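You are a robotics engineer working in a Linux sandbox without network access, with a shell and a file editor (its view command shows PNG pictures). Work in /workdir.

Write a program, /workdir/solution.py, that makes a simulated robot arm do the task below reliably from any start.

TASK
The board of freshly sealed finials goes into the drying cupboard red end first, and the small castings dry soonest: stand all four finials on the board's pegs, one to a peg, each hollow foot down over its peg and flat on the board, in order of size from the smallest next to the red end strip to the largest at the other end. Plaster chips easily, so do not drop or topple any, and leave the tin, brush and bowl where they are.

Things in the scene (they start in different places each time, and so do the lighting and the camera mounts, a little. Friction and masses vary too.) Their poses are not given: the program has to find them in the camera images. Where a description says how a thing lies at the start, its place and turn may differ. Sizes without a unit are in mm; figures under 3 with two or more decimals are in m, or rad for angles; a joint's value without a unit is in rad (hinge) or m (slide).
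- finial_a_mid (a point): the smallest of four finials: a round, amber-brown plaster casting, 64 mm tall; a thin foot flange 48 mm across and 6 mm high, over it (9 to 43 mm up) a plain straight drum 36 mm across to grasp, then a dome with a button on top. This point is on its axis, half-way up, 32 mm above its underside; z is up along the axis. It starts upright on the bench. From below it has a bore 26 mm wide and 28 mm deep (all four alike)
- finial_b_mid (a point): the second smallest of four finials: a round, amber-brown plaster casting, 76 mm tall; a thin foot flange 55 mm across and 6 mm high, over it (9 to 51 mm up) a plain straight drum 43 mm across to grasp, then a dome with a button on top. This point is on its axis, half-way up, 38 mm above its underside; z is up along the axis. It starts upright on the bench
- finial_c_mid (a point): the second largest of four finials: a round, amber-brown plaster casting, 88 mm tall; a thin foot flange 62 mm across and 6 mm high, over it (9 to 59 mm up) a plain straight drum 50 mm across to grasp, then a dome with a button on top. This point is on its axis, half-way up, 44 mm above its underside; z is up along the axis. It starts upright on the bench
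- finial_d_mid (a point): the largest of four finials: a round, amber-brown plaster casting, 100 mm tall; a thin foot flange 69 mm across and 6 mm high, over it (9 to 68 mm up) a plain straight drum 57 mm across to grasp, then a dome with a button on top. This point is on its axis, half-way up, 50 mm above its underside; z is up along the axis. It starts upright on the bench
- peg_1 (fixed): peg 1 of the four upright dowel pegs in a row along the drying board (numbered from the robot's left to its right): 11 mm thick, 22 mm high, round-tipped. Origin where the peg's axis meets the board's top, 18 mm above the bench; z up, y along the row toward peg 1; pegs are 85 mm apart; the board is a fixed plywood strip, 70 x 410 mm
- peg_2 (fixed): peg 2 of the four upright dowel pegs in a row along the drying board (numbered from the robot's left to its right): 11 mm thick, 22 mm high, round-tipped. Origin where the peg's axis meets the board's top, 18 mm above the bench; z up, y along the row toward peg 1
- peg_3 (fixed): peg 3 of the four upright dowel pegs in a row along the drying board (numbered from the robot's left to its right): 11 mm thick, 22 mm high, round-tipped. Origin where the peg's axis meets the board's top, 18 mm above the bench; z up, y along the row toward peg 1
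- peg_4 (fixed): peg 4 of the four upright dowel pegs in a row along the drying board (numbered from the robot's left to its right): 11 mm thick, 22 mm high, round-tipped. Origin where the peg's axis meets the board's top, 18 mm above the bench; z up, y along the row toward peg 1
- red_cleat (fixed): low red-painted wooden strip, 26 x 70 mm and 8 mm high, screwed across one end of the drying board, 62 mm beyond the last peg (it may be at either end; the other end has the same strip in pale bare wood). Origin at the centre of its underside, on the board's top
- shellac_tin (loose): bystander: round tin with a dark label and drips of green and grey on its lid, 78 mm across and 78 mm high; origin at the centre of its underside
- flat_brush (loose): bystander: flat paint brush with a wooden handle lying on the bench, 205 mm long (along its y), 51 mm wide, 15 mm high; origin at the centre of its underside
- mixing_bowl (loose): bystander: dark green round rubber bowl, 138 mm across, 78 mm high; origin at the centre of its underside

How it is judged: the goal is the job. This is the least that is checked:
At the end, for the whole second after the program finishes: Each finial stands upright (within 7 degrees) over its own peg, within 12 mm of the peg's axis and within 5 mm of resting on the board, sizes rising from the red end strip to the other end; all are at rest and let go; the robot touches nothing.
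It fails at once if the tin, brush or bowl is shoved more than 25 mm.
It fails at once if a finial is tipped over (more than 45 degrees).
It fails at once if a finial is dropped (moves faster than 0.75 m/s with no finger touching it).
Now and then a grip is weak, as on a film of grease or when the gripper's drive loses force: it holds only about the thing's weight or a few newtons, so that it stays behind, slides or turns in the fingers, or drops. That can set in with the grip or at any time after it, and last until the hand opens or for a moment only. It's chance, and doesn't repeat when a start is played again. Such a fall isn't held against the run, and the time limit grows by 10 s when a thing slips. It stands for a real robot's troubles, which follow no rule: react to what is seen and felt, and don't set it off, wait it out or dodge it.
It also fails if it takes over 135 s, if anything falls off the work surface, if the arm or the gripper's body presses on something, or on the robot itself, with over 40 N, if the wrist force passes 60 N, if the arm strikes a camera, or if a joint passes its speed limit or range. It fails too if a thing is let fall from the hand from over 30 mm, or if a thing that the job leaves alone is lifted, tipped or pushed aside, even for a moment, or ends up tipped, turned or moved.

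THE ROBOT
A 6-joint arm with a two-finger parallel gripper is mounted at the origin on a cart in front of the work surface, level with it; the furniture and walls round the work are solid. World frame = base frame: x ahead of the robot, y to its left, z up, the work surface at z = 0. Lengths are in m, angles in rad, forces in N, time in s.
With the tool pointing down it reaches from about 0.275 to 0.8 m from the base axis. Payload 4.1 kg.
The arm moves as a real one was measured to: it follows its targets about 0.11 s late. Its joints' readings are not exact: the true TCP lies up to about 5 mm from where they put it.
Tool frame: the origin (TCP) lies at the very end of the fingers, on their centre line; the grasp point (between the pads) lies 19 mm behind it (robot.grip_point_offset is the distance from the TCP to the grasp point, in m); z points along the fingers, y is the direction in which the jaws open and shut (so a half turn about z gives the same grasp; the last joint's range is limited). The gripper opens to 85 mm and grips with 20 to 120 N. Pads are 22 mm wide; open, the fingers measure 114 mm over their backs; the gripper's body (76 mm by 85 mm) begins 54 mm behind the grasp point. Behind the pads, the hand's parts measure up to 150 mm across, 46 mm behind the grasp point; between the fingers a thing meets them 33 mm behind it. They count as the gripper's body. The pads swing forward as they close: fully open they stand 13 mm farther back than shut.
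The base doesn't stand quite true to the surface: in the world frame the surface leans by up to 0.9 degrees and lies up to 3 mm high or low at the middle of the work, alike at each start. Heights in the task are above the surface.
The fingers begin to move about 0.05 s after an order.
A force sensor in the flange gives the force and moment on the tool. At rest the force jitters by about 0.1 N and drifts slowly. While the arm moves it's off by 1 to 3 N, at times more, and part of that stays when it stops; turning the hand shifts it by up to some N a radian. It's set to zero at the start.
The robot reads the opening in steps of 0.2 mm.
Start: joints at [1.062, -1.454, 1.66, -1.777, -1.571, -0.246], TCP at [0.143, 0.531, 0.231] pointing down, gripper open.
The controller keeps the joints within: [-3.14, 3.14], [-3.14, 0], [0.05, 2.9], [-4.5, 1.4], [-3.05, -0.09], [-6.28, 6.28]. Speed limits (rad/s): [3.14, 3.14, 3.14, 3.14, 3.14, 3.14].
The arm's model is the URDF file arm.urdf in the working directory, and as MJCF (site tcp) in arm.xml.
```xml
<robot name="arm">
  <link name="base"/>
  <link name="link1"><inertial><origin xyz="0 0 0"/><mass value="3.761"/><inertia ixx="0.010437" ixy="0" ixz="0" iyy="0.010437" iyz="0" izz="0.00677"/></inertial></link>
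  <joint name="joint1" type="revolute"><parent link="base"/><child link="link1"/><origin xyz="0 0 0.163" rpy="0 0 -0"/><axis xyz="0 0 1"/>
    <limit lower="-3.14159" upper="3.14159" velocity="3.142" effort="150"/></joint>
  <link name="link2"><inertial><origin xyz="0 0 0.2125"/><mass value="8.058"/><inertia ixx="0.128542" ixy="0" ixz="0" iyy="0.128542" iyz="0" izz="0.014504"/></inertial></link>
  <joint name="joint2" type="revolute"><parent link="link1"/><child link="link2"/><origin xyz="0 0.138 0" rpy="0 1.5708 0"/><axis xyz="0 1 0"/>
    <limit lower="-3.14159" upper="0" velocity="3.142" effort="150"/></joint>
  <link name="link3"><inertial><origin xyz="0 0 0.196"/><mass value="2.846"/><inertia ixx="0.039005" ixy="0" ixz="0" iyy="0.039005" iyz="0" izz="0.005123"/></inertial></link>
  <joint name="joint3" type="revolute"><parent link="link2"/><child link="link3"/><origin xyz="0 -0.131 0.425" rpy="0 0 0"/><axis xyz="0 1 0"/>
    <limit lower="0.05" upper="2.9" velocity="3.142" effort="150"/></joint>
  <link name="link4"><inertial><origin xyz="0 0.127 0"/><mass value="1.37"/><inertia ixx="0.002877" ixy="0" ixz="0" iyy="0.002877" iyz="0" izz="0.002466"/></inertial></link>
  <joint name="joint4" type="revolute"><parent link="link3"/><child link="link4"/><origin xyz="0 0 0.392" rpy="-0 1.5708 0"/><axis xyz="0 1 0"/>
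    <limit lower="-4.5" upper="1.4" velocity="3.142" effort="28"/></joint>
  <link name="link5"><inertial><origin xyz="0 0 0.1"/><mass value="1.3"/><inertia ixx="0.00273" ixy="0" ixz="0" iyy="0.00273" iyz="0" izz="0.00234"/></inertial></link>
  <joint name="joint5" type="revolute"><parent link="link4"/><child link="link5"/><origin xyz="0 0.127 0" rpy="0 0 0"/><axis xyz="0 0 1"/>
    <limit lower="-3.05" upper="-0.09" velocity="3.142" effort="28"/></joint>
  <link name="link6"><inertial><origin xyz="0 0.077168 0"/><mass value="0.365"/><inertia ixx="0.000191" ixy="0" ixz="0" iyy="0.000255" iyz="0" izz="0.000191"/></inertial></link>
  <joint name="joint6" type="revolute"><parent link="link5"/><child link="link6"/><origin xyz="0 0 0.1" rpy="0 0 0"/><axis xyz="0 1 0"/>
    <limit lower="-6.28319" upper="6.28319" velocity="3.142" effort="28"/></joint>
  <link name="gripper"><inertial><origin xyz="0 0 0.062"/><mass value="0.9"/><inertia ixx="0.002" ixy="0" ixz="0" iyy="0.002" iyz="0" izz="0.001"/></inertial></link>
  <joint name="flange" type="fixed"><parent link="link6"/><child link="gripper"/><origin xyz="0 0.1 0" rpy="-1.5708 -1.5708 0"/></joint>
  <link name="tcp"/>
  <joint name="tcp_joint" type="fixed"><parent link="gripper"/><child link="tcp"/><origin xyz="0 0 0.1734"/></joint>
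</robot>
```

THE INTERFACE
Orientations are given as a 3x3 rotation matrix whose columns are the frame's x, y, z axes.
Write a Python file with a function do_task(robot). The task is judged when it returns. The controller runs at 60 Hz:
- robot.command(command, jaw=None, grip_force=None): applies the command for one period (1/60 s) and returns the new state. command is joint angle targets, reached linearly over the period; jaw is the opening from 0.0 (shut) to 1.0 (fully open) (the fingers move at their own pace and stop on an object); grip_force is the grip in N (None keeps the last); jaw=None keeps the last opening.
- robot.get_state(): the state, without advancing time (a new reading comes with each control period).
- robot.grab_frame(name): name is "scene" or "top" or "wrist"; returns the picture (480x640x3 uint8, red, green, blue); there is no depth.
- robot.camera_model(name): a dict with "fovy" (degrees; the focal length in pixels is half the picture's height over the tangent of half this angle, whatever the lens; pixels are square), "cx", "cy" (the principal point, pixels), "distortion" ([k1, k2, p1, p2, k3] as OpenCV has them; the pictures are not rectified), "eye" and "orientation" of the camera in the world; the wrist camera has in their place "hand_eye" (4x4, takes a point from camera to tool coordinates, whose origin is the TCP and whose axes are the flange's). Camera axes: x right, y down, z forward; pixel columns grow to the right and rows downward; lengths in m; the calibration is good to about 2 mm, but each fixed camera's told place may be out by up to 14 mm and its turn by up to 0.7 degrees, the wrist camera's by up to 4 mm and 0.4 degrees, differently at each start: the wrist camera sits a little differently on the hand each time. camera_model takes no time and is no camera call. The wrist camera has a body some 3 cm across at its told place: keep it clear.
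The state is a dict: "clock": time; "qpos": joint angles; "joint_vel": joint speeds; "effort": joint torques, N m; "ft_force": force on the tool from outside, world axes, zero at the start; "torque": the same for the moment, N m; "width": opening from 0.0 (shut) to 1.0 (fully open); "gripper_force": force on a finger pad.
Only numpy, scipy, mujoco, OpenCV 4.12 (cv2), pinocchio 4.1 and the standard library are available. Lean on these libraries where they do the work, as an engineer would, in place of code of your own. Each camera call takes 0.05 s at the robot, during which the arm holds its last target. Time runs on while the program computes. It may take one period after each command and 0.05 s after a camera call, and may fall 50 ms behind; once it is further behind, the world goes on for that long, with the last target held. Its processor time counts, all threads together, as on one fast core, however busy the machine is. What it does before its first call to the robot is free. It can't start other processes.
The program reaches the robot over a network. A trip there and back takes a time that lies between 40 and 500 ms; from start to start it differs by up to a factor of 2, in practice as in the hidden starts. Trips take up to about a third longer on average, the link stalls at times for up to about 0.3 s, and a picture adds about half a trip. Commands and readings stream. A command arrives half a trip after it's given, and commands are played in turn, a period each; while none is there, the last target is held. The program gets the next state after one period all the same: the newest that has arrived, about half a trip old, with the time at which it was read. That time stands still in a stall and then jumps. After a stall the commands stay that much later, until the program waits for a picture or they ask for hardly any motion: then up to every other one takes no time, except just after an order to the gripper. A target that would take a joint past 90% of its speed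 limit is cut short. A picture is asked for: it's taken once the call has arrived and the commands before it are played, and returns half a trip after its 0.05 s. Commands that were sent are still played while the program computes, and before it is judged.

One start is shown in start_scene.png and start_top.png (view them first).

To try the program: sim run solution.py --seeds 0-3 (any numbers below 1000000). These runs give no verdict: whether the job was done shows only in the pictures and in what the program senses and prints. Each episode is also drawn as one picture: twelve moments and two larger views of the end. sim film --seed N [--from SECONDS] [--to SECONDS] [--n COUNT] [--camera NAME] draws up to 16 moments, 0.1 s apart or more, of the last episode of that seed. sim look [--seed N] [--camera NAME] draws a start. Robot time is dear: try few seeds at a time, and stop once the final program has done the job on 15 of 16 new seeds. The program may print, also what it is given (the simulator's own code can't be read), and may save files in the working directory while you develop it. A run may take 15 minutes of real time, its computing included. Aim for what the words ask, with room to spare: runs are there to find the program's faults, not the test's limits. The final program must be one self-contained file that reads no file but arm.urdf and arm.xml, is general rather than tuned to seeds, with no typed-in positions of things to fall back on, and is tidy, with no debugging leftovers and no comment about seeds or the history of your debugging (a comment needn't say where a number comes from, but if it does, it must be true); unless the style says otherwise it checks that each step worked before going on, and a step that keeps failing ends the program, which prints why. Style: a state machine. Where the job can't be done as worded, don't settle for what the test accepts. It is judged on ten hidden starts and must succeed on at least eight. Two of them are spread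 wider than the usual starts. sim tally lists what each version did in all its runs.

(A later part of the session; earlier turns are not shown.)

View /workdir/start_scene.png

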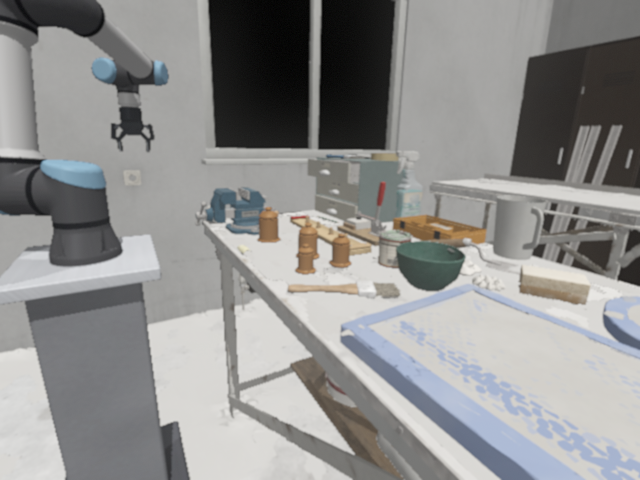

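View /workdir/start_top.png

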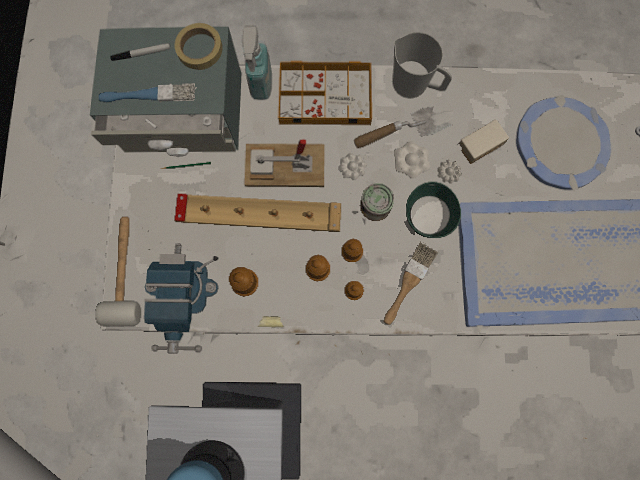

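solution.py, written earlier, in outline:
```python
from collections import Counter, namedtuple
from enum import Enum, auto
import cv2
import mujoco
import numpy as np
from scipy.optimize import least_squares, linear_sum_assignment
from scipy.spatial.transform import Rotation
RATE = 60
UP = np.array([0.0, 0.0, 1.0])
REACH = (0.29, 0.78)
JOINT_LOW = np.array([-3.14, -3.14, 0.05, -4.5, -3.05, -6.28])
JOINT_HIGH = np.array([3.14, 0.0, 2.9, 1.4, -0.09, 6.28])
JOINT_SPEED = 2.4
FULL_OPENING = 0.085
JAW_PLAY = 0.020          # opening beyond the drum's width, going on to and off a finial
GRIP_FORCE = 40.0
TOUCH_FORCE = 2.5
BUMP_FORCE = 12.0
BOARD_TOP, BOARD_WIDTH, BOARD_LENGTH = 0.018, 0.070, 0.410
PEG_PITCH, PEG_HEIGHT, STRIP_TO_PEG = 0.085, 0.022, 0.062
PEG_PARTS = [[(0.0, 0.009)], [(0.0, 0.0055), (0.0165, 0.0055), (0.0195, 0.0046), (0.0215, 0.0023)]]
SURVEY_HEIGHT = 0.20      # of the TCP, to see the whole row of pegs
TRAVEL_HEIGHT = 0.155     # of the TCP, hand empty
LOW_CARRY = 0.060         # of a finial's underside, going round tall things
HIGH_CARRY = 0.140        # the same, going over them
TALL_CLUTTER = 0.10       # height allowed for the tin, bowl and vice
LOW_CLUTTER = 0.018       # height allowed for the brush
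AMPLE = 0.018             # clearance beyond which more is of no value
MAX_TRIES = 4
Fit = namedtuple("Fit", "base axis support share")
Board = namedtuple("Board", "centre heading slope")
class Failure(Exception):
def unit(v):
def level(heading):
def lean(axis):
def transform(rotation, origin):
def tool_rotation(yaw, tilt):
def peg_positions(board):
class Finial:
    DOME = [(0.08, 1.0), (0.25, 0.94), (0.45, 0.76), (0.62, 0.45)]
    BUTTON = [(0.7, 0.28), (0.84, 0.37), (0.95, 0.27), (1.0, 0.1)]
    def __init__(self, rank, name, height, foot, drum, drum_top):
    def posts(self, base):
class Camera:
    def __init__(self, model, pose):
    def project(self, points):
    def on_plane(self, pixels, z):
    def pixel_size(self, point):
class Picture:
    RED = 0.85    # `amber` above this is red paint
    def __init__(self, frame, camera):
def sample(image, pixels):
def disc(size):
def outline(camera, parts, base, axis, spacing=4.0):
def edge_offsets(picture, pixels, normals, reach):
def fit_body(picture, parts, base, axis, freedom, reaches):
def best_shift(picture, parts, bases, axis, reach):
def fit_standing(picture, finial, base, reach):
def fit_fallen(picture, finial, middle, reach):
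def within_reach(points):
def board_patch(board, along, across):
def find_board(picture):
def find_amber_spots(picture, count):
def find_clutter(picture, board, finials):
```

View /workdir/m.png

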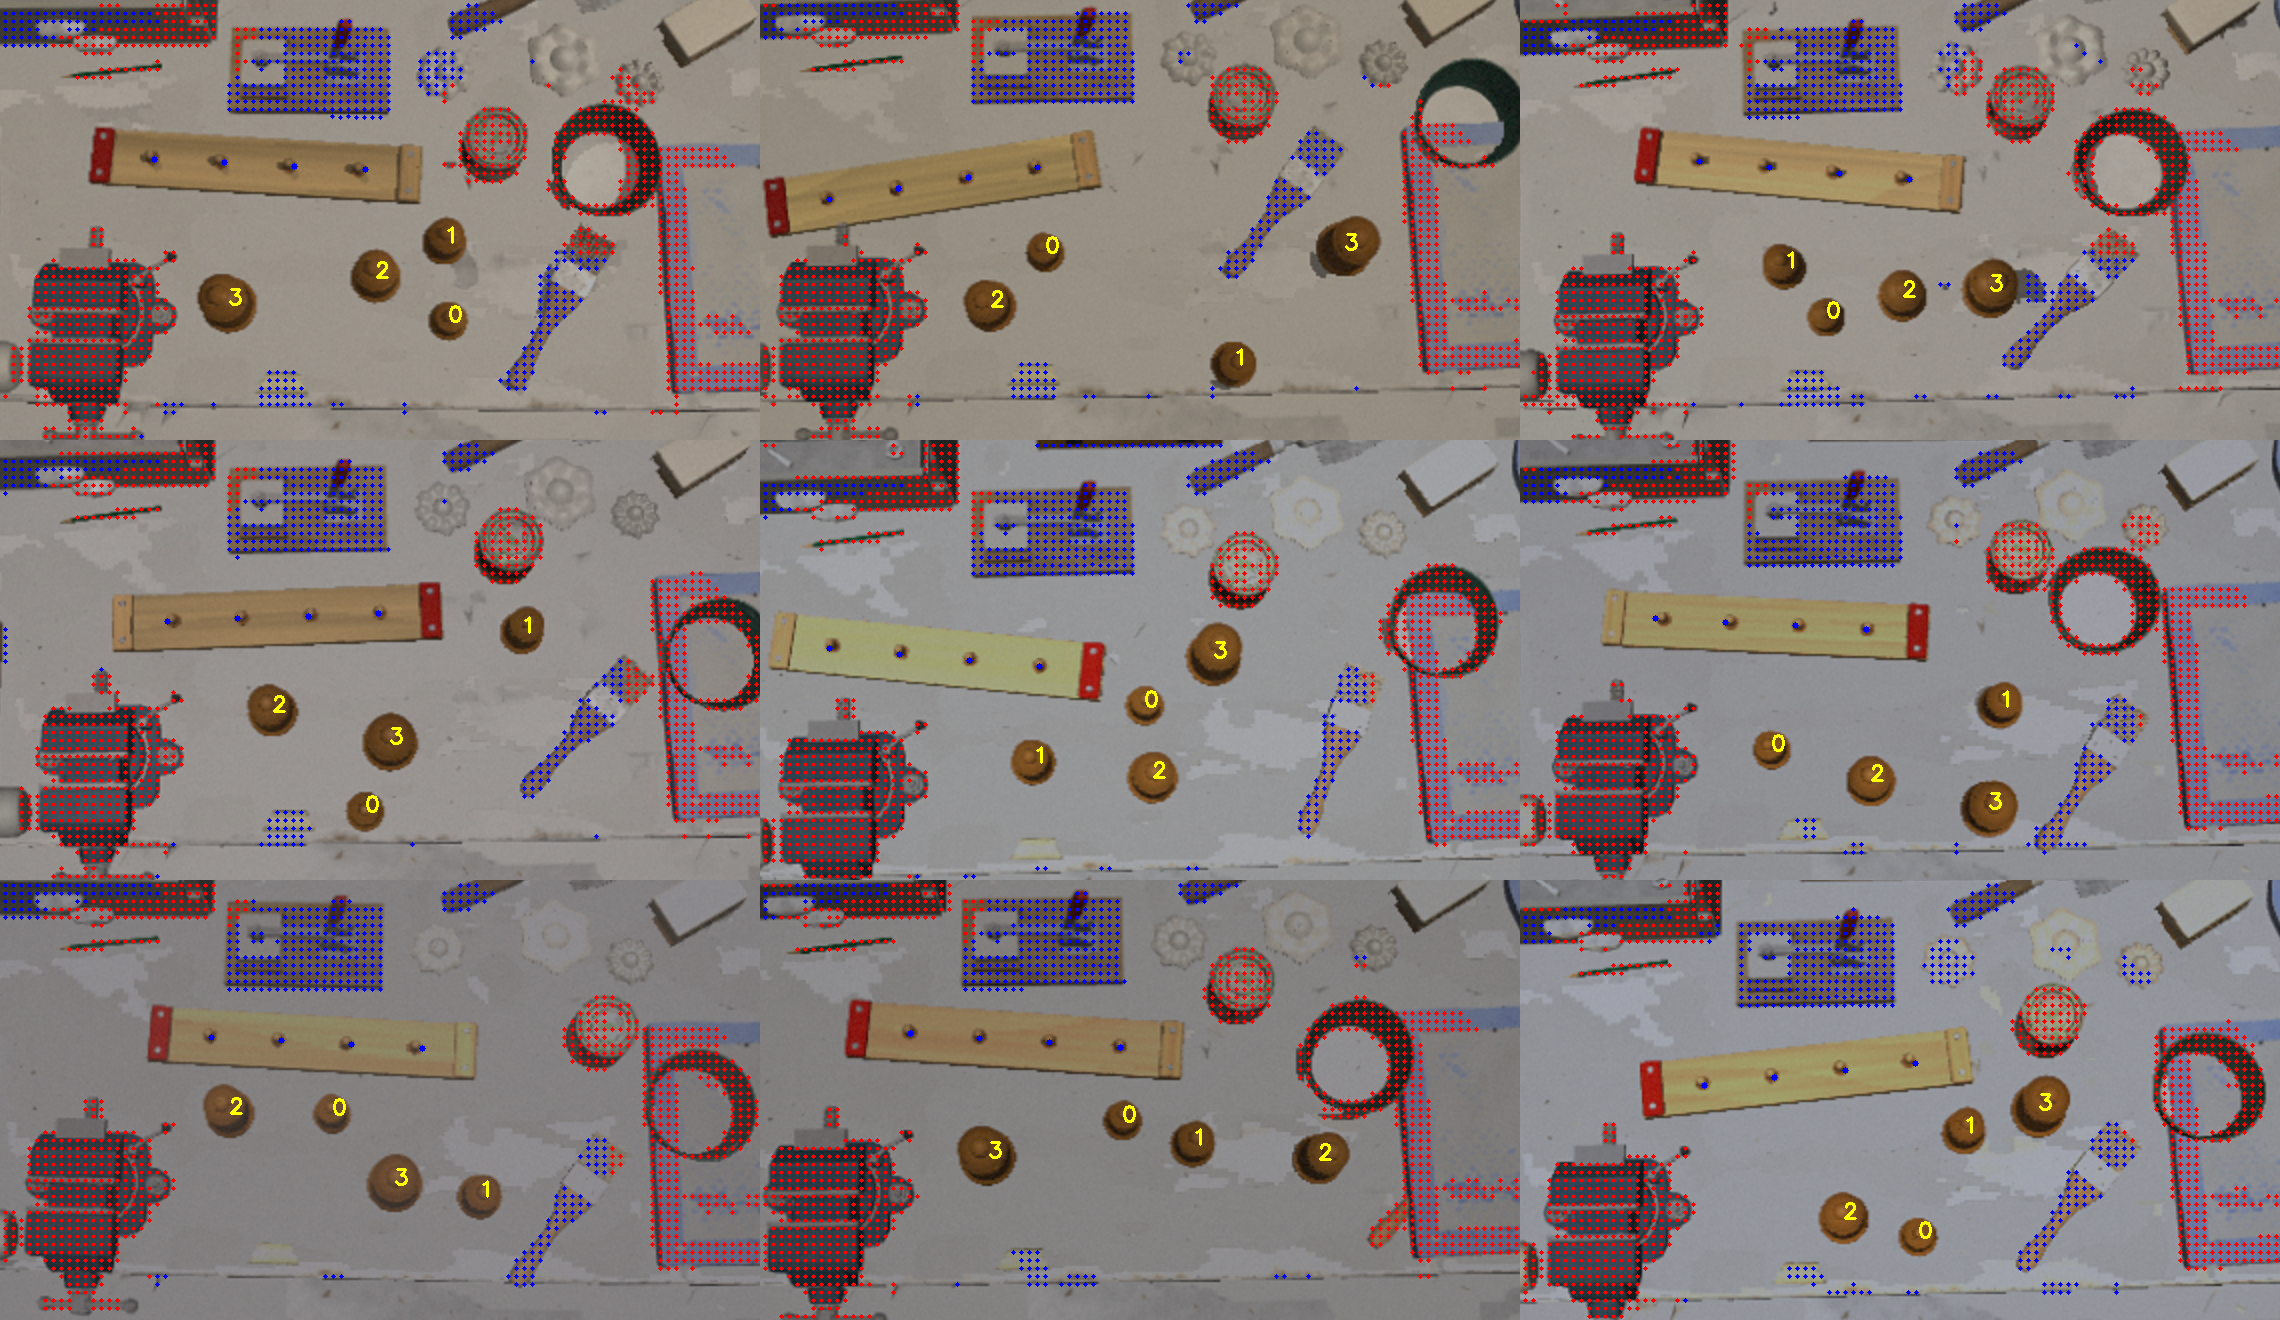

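```bash
cd /workdir; cat > dev/hooks.py <<'E'

import pickle, time as _t
np.set_printoptions(precision=1,suppress=True,linewidth=160)
LOG={'pics':[],'ticks':[],'fits':[],'states':[]}
_P=Picture.__init__
def _pi(s,frame,cam): _P(s,frame,cam); s.i=len(LOG['pics']); LOG['pics'].append((frame,cam.__dict__,JOB.arm.state,CUR[0],JOB.finial.rank if JOB.finial else -1,JOB.arm.tool()))
Picture.__init__=_pi
_F=fit_body
def fit_body(p,parts,base,axis,fr,re):
    f=_F(p,parts,base,axis,fr,re); LOG['fits'].append((p.i,parts,base,axis,tuple(f))); return f
_T=Arm.tick
def _tick(s): _T(s); LOG['ticks'].append((CUR[0],s.pose.copy(),s.state))
Arm.tick=_tick
CUR=['']
_L=Job.lower
def _lower(s,b,y):
    n=len(LOG['ticks']); r=_L(s,b,y); F=np.array([t[2]['ft_force'][2] for t in LOG['ticks'][n:]]); s.note+=' short %.1f Fmax %.1f delay %.2f'%(r*1e3,F.max()-np.median(F),s.arm.delay); return r
Job.lower=_lower
def do_task(robot):
    global JOB
    JOB=j=Job(robot,mujoco.MjModel.from_xml_path('arm.xml')); st=State.SURVEY; tag=int(abs(robot.camera_model('top')['eye'][0])*1e6); print('log',tag); line=''
    try:
        while st is not State.DONE:
            CUR[0]=st.name; j.note=''; n=len(LOG['fits']); nx=getattr(j,st.name.lower())(); nx=INJECT(j,st,nx)
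            f=Fit(*LOG['fits'][-1][4]); t=''
            if st.name in('LIFT','ALIGN','SLIPPED') and j.held: t='held %s ax %s slide %.1f sup %.2f/%.2f w %.1f'%(j.held[0]*1e3,np.degrees(j.held[1][:2]),(j.held[0][2]+j.grip_offset-j.finial.grip_height)*1e3,f.support,f.share,j.arm.width*1e3)
            if st.name=='LOCATE': t='%d %s lean %.0f sup %.2f'%(j.finial.rank,f.base*1e3,np.degrees(lean(f.axis)),f.support)
            if st.name=='INSPECT': t='%s sup %.2f'%((f.base-j.pegs[j.finial.rank])*1e3,f.support)
            if st.name=='FINAL_CHECK': t=' '.join('%s %.2f'%((x[4][0]-p)*1e3,x[4][2]) for x,p in zip(LOG['fits'][n:],j.pegs))
            if st.name=='MEASURE_BOARD': t='%s slope %.1f'%(j.board.centre*1e3,j.board.slope*1e3)
            if st.name=='CARRY': t='zmax %.0f'%(1e3*max(x[1][2] for x in LOG['ticks'][-200:] if x[0]=='CARRY'))
            if VERBOSE or t or j.note: print('  %.1f %s %s%s'%(j.arm.state['clock'],st.name,t,j.note))
            st=nx
    except Failure as e: j.say(f'STOP {e}')
    finally:
        LOG['job']=dict(pegs=j.pegs,mount=j.arm.mount,clutter=j.clutter,models={n:robot.camera_model(n) for n in('top','wrist')})
        pickle.dump(LOG,open(f'dev/log_{tag}.pkl','wb'))
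VERBOSE=False
INJECT=lambda j,st,nx:nx
E
cat > dev/go.sh <<'E'
cd /workdir; cat solution.py dev/hooks.py $2 > dev/logged.py; sim run dev/logged.py --seeds $1
E
echo VERBOSE=True > dev/verb.py; bash dev/go.sh 2 dev/verb.py
```

```text
seed 2: ran (50.54 s, 0.81 s of it while the program computed)
  peaks (forces smoothed over 0.04 s; joint_speed as a share of its limit): {'wrist_N': 8.88, 'joint_speed': 0.69}
  printed:
    log 290980
      0.2 SURVEY 
      6.7 MEASURE_BOARD [ 613.7 -127.4   17.3] slope 9.8
      6.7 CHOOSE 
      7.9 LOCATE 1 [ 493.4 -105.7    1.2] lean 0 sup 0.96
      10.2 GRASP 
      11.4 LIFT held [ 0.3 -0.4 32.9] ax [-2.   0.1] slide 3.0 sup 0.69/0.99 w 41.2
      12.2 CARRY zmax 92
      13.0 ALIGN held [ 0.4 -0.5 33.3] ax [-2.5  0.2] slide 3.4 sup 0.70/0.99 w 41.2
      15.1 SEAT  short 1.0 Fmax 5.3 delay 0.22
      15.3 RELEASE 
    [ 16.4 s] second smallest finial: seated
      16.4 INSPECT [-0.6 -0.5  4.6] sup 0.96
      16.4 CHOOSE 
      17.9 LOCATE 3 [ 457.  -358.     3.8] lean 0 sup 0.96
      20.1 GRASP 
      21.3 LIFT held [-0.4 -0.6 46.3] ax [-1.   0.2] slide 3.0 sup 0.57/0.94 w 55.4
      22.3 CARRY zmax 107
      23.1 ALIGN held [-0.3 -0.6 46.8] ax [-1.5  0.2] slide 3.5 sup 0.61/0.95 w 55.4
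      25.3 SEAT  short 0.1 Fmax 5.4 delay 0.18
      25.6 RELEASE 
    [ 26.8 s] largest finial: seated
      26.8 INSPECT [-0.5 -0.1  3. ] sup 0.89
      26.8 CHOOSE 
      27.9 LOCATE 2 [ 452.7 -250.1    2.6] lean 0 sup 0.96
      30.1 GRASP 
      31.3 LIFT held [ 0.2 -0.5 40.2] ax [-1.4 -0.7] slide 3.6 sup 0.63/0.96 w 48.3
      32.4 CARRY zmax 100
      33.2 ALIGN held [ 0.5 -0.5 40.4] ax [-2.9  0.1] slide 3.8 sup 0.59/0.98 w 48.3
      35.3 SEAT  short 0.8 Fmax 5.2 delay 0.23
      35.6 RELEASE 
    [ 36.7 s] second largest finial: seated
      36.7 INSPECT [-0.5 -0.4  3.2] sup 0.93
      36.7 CHOOSE 
      38.0 LOCATE 0 [ 430.2 -156.     1. ] lean 0 sup 0.96
      40.3 GRASP 
      41.5 LIFT held [ 0.6 -0.4 25.8] ax [-3.1  0. ] slide 2.6 sup 0.67/1.00 w 34.3
      42.8 CARRY zmax 84
      43.6 ALIGN held [ 0.6 -0.4 26.7] ax [-3.8 -0.1] slide 3.5 sup 0.60/0.97 w 34.3
      46.0 SEAT  short 0.5 Fmax 5.8 delay 0.23
      46.4 RELEASE 
    [ 47.4 s] smallest finial: seated
      47.4 INSPECT [-0.7 -1.   5. ] sup 0.92
      47.4 CHOOSE 
    [ 49.0 s] all four finials stand on their pegs, the smallest at the red end
      49.0 FINAL_CHECK [-0.1 -2.3  6.6] 0.93 [-0.5 -0.2  3.6] 0.97 [-1.  -0.3 -1.3] 0.96 [-1.4 -0.2 -0.2] 0.97
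seed 2 drawn, picture: /workdir/pics/film_5_2.png
1 run
```

View /workdir/pics/film_5_2.png

```bash
cd /workdir; cat > dev/show.py <<'E'
import sys; sys.path.insert(0,'.')
import pickle
from solution import *
def load(tag): return pickle.load(open(f'dev/log_{tag}.pkl','rb'))
def cam(d): c=Camera.__new__(Camera); c.__dict__=d; return c
if __name__=='__main__':
    L=load(sys.argv[1]); out=[]; sel=sys.argv[2].split(',')
    for i,(fr,c,st,name,rank,tool) in enumerate(L['pics']):
        if name not in sel and str(i) not in sel: continue
        o=fr[...,::-1].copy(); F=[f for f in L['fits'] if f[0]==i]
        if F:
            f=max(F,key=lambda f:f[4][2])
            for p in outline(cam(c),f[1],f[4][0],f[4][1],6)[1]: cv2.circle(o,tuple(np.round(p).astype(int).tolist()),1,(255,255,0),-1)
        cv2.putText(o,'%d %s %.1f'%(i,name,st['clock'])+(' %.2f/%.2f'%f[4][2:] if F else ''),(5,20),0,.7,(0,0,255),2); out.append(o)
    out+=[out[0]*0]*(-len(out)%3)
    cv2.imwrite('m.png',np.vstack([np.hstack(out[i:i+3]) for i in range(0,len(out),3)]))
E
python3 dev/show.py 290980 ALIGN,FINAL_CHECK,6
python3 -c "
import sys; sys.path.insert(0,'dev')
from show import *
L=load(290980); m=mujoco.MjModel.from_xml_path('arm.xml'); d=mujoco.MjData(m)
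for n,p,s in L['ticks'][::4]:
  if 9.5<s['clock']<11.3 or 13<s['clock']<15.6:
    d.qpos[:]=s['qpos']; mujoco.mj_kinematics(m,d); print(n,'%.2f %.2f %.2f'%(s['clock'],p[2]*1e3,d.site_xpos[0,2]*1e3),s['ft_force'].round(1),'%.1f %.0f'%(s['width']*85,s['gripper_force']))
"
```

View /workdir/m.png

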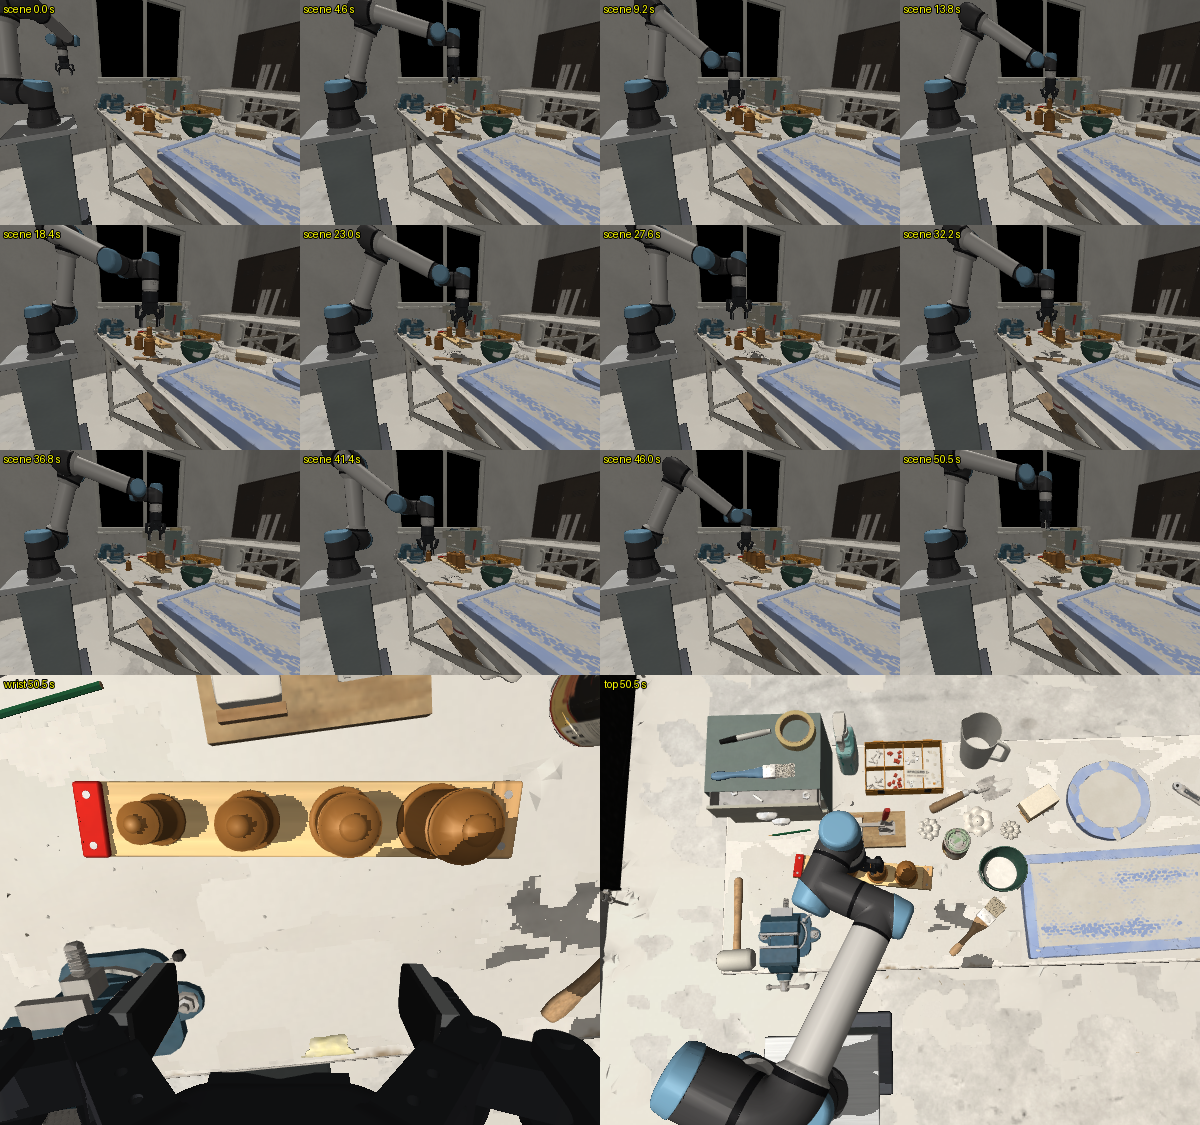

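```text
GRASP 9.53 31.02 32.73 [-4.3  0.7 -0.7] 63.0 0
GRASP 9.58 31.02 31.54 [-3.8  1.2 -0.1] 63.0 0
GRASP 9.62 31.02 31.30 [-4.1  1.3 -0. ] 63.0 0
GRASP 9.62 31.02 31.30 [-4.1  1.3 -0. ] 63.0 0
GRASP 9.79 31.02 31.04 [-4.   1.4  0.7] 63.0 0
GRASP 9.86 31.02 31.05 [-3.9  1.3  0.3] 63.0 0
GRASP 9.93 31.02 31.05 [-4.   1.2  0.2] 58.4 0
GRASP 9.98 31.02 31.07 [-4.3  1.4  0.3] 51.1 0
GRASP 10.07 31.02 31.33 [-5.7  1.4  7.9] 41.4 41
GRASP 10.12 31.02 31.33 [-4.5  1.3  4.7] 41.4 40
GRASP 10.18 31.02 31.34 [-4.7  1.1  4.5] 41.4 40
LIFT 10.25 31.12 31.34 [-4.4  1.3  4.1] 41.4 40
LIFT 10.32 32.38 31.34 [-4.4  1.5  4.1] 41.4 40
LIFT 10.39 36.38 31.36 [-3.6  1.5  2.8] 41.4 40
LIFT 10.46 43.12 31.65 [-4.   1.2 -1.6] 41.2 41
LIFT 10.53 51.02 33.56 [-4.   1.6 -2.6] 41.2 41
LIFT 10.59 59.02 38.11 [-3.9  1.2 -2. ] 41.2 41
LIFT 10.65 67.02 43.79 [-3.1  1.7 -2.3] 41.2 41
LIFT 10.72 75.00 52.28 [-3.7  2.2 -1.7] 41.2 41
LIFT 10.78 82.23 59.23 [-4.   1.3 -1.4] 41.2 41
LIFT 10.85 87.06 67.19 [-4.1  0.8 -1.2] 41.2 41
LIFT 10.92 88.95 74.99 [-4.   1.1 -0.3] 41.2 41
LIFT 10.99 89.20 82.39 [-3.2  1.1 -0.7] 41.2 41
LIFT 11.06 89.20 86.54 [-4.   1.3 -0.5] 41.2 41
LIFT 11.12 89.20 88.37 [-3.8  1.5 -0.7] 41.2 41
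LIFT 11.19 89.20 88.94 [-3.7  1.3 -1.1] 41.2 41
SEAT 13.05 78.18 82.61 [-3.4  1.9 -1.4] 41.2 41
SEAT 13.12 78.18 79.72 [-3.8  1.4 -1.6] 41.2 41
SEAT 13.18 78.18 78.55 [-4.   1.  -1.1] 41.2 41
SEAT 13.23 78.18 78.19 [-4.2  1.4 -1.1] 41.2 41
SEAT 13.32 78.17 78.08 [-4.   1.3 -0.9] 41.2 41
SEAT 13.38 78.02 78.07 [-4.3  1.1 -0.8] 41.2 41
SEAT 13.45 77.19 78.09 [-4.4  1.1 -0.9] 41.2 41
SEAT 13.50 75.36 78.06 [-4.   1.2 -0.7] 41.2 41
SEAT 13.58 72.84 77.55 [-4.2  0.9 -0.8] 41.2 41
SEAT 13.65 70.18 76.50 [-3.7  1.4 -0.4] 41.2 41
SEAT 13.72 67.51 74.63 [-3.7  0.9 -0.8] 41.2 41
SEAT 13.78 64.84 72.22 [-3.6  1.1 -1.2] 41.2 41
SEAT 13.85 62.18 69.62 [-3.8  0.6 -1.1] 41.2 41
SEAT 13.92 59.51 66.97 [-3.4  1.6 -0.9] 41.2 41
SEAT 13.98 56.87 64.37 [-3.8  1.6 -1.3] 41.2 41
SEAT 14.05 54.58 61.85 [-3.5  1.6 -0.6] 41.2 41
SEAT 14.12 53.19 59.29 [-3.5  1.6 -1.2] 41.2 41
SEAT 14.18 52.72 56.73 [-3.7  1.4 -1. ] 41.2 41
SEAT 14.25 52.68 54.63 [-3.6  1.5 -1.3] 41.2 41
SEAT 14.32 52.68 53.32 [-3.6  2.1 -1. ] 41.2 41
SEAT 14.38 52.68 52.76 [-3.8  1.4 -1.1] 41.2 41
SEAT 14.45 52.68 52.61 [-3.6  1.6 -1.1] 41.2 41
SEAT 14.52 52.48 52.57 [-3.8  1.5 -1.2] 41.2 41
SEAT 14.57 52.16 52.54 [-3.5  1.5 -1.1] 41.2 41
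SEAT 14.63 51.85 52.53 [-3.7  1.3 -0.7] 41.2 41
SEAT 14.72 51.53 52.29 [-3.3  1.5 -1.1] 41.2 41
SEAT 14.78 51.21 52.02 [-3.9  1.5 -1.3] 41.2 41
SEAT 14.85 50.90 51.73 [-4.   1.4 -1.2] 41.2 41
SEAT 14.92 50.58 51.39 [-4.1  1.4 -1.1] 41.2 41
SEAT 14.98 50.26 51.15 [-4.4  2.1  1.5] 41.2 41
SEAT 15.04 50.55 51.02 [-4.5  2.6  3.3] 41.2 41
RELEASE 15.12 51.14 50.84 [-5.1  3.4  5.5] 41.2 41
RELEASE 15.18 51.14 50.83 [-4.6  3.3  5.1] 41.2 41
RELEASE 15.25 51.14 50.99 [-4.   1.6 -0.2] 43.6 0
RELEASE 15.32 51.14 51.04 [-4.   1.6  0.3] 53.2 0
INSPECT 15.38 51.15 51.10 [-4.   1.9  0. ] 62.2 0
INSPECT 15.45 51.97 51.10 [-3.7  1.4  0.3] 63.0 0
INSPECT 15.52 56.88 51.14 [-4.   1.3  0.4] 63.0 0
INSPECT 15.58 69.63 51.41 [-3.9  1.6 -0.3] 63.0 0
```

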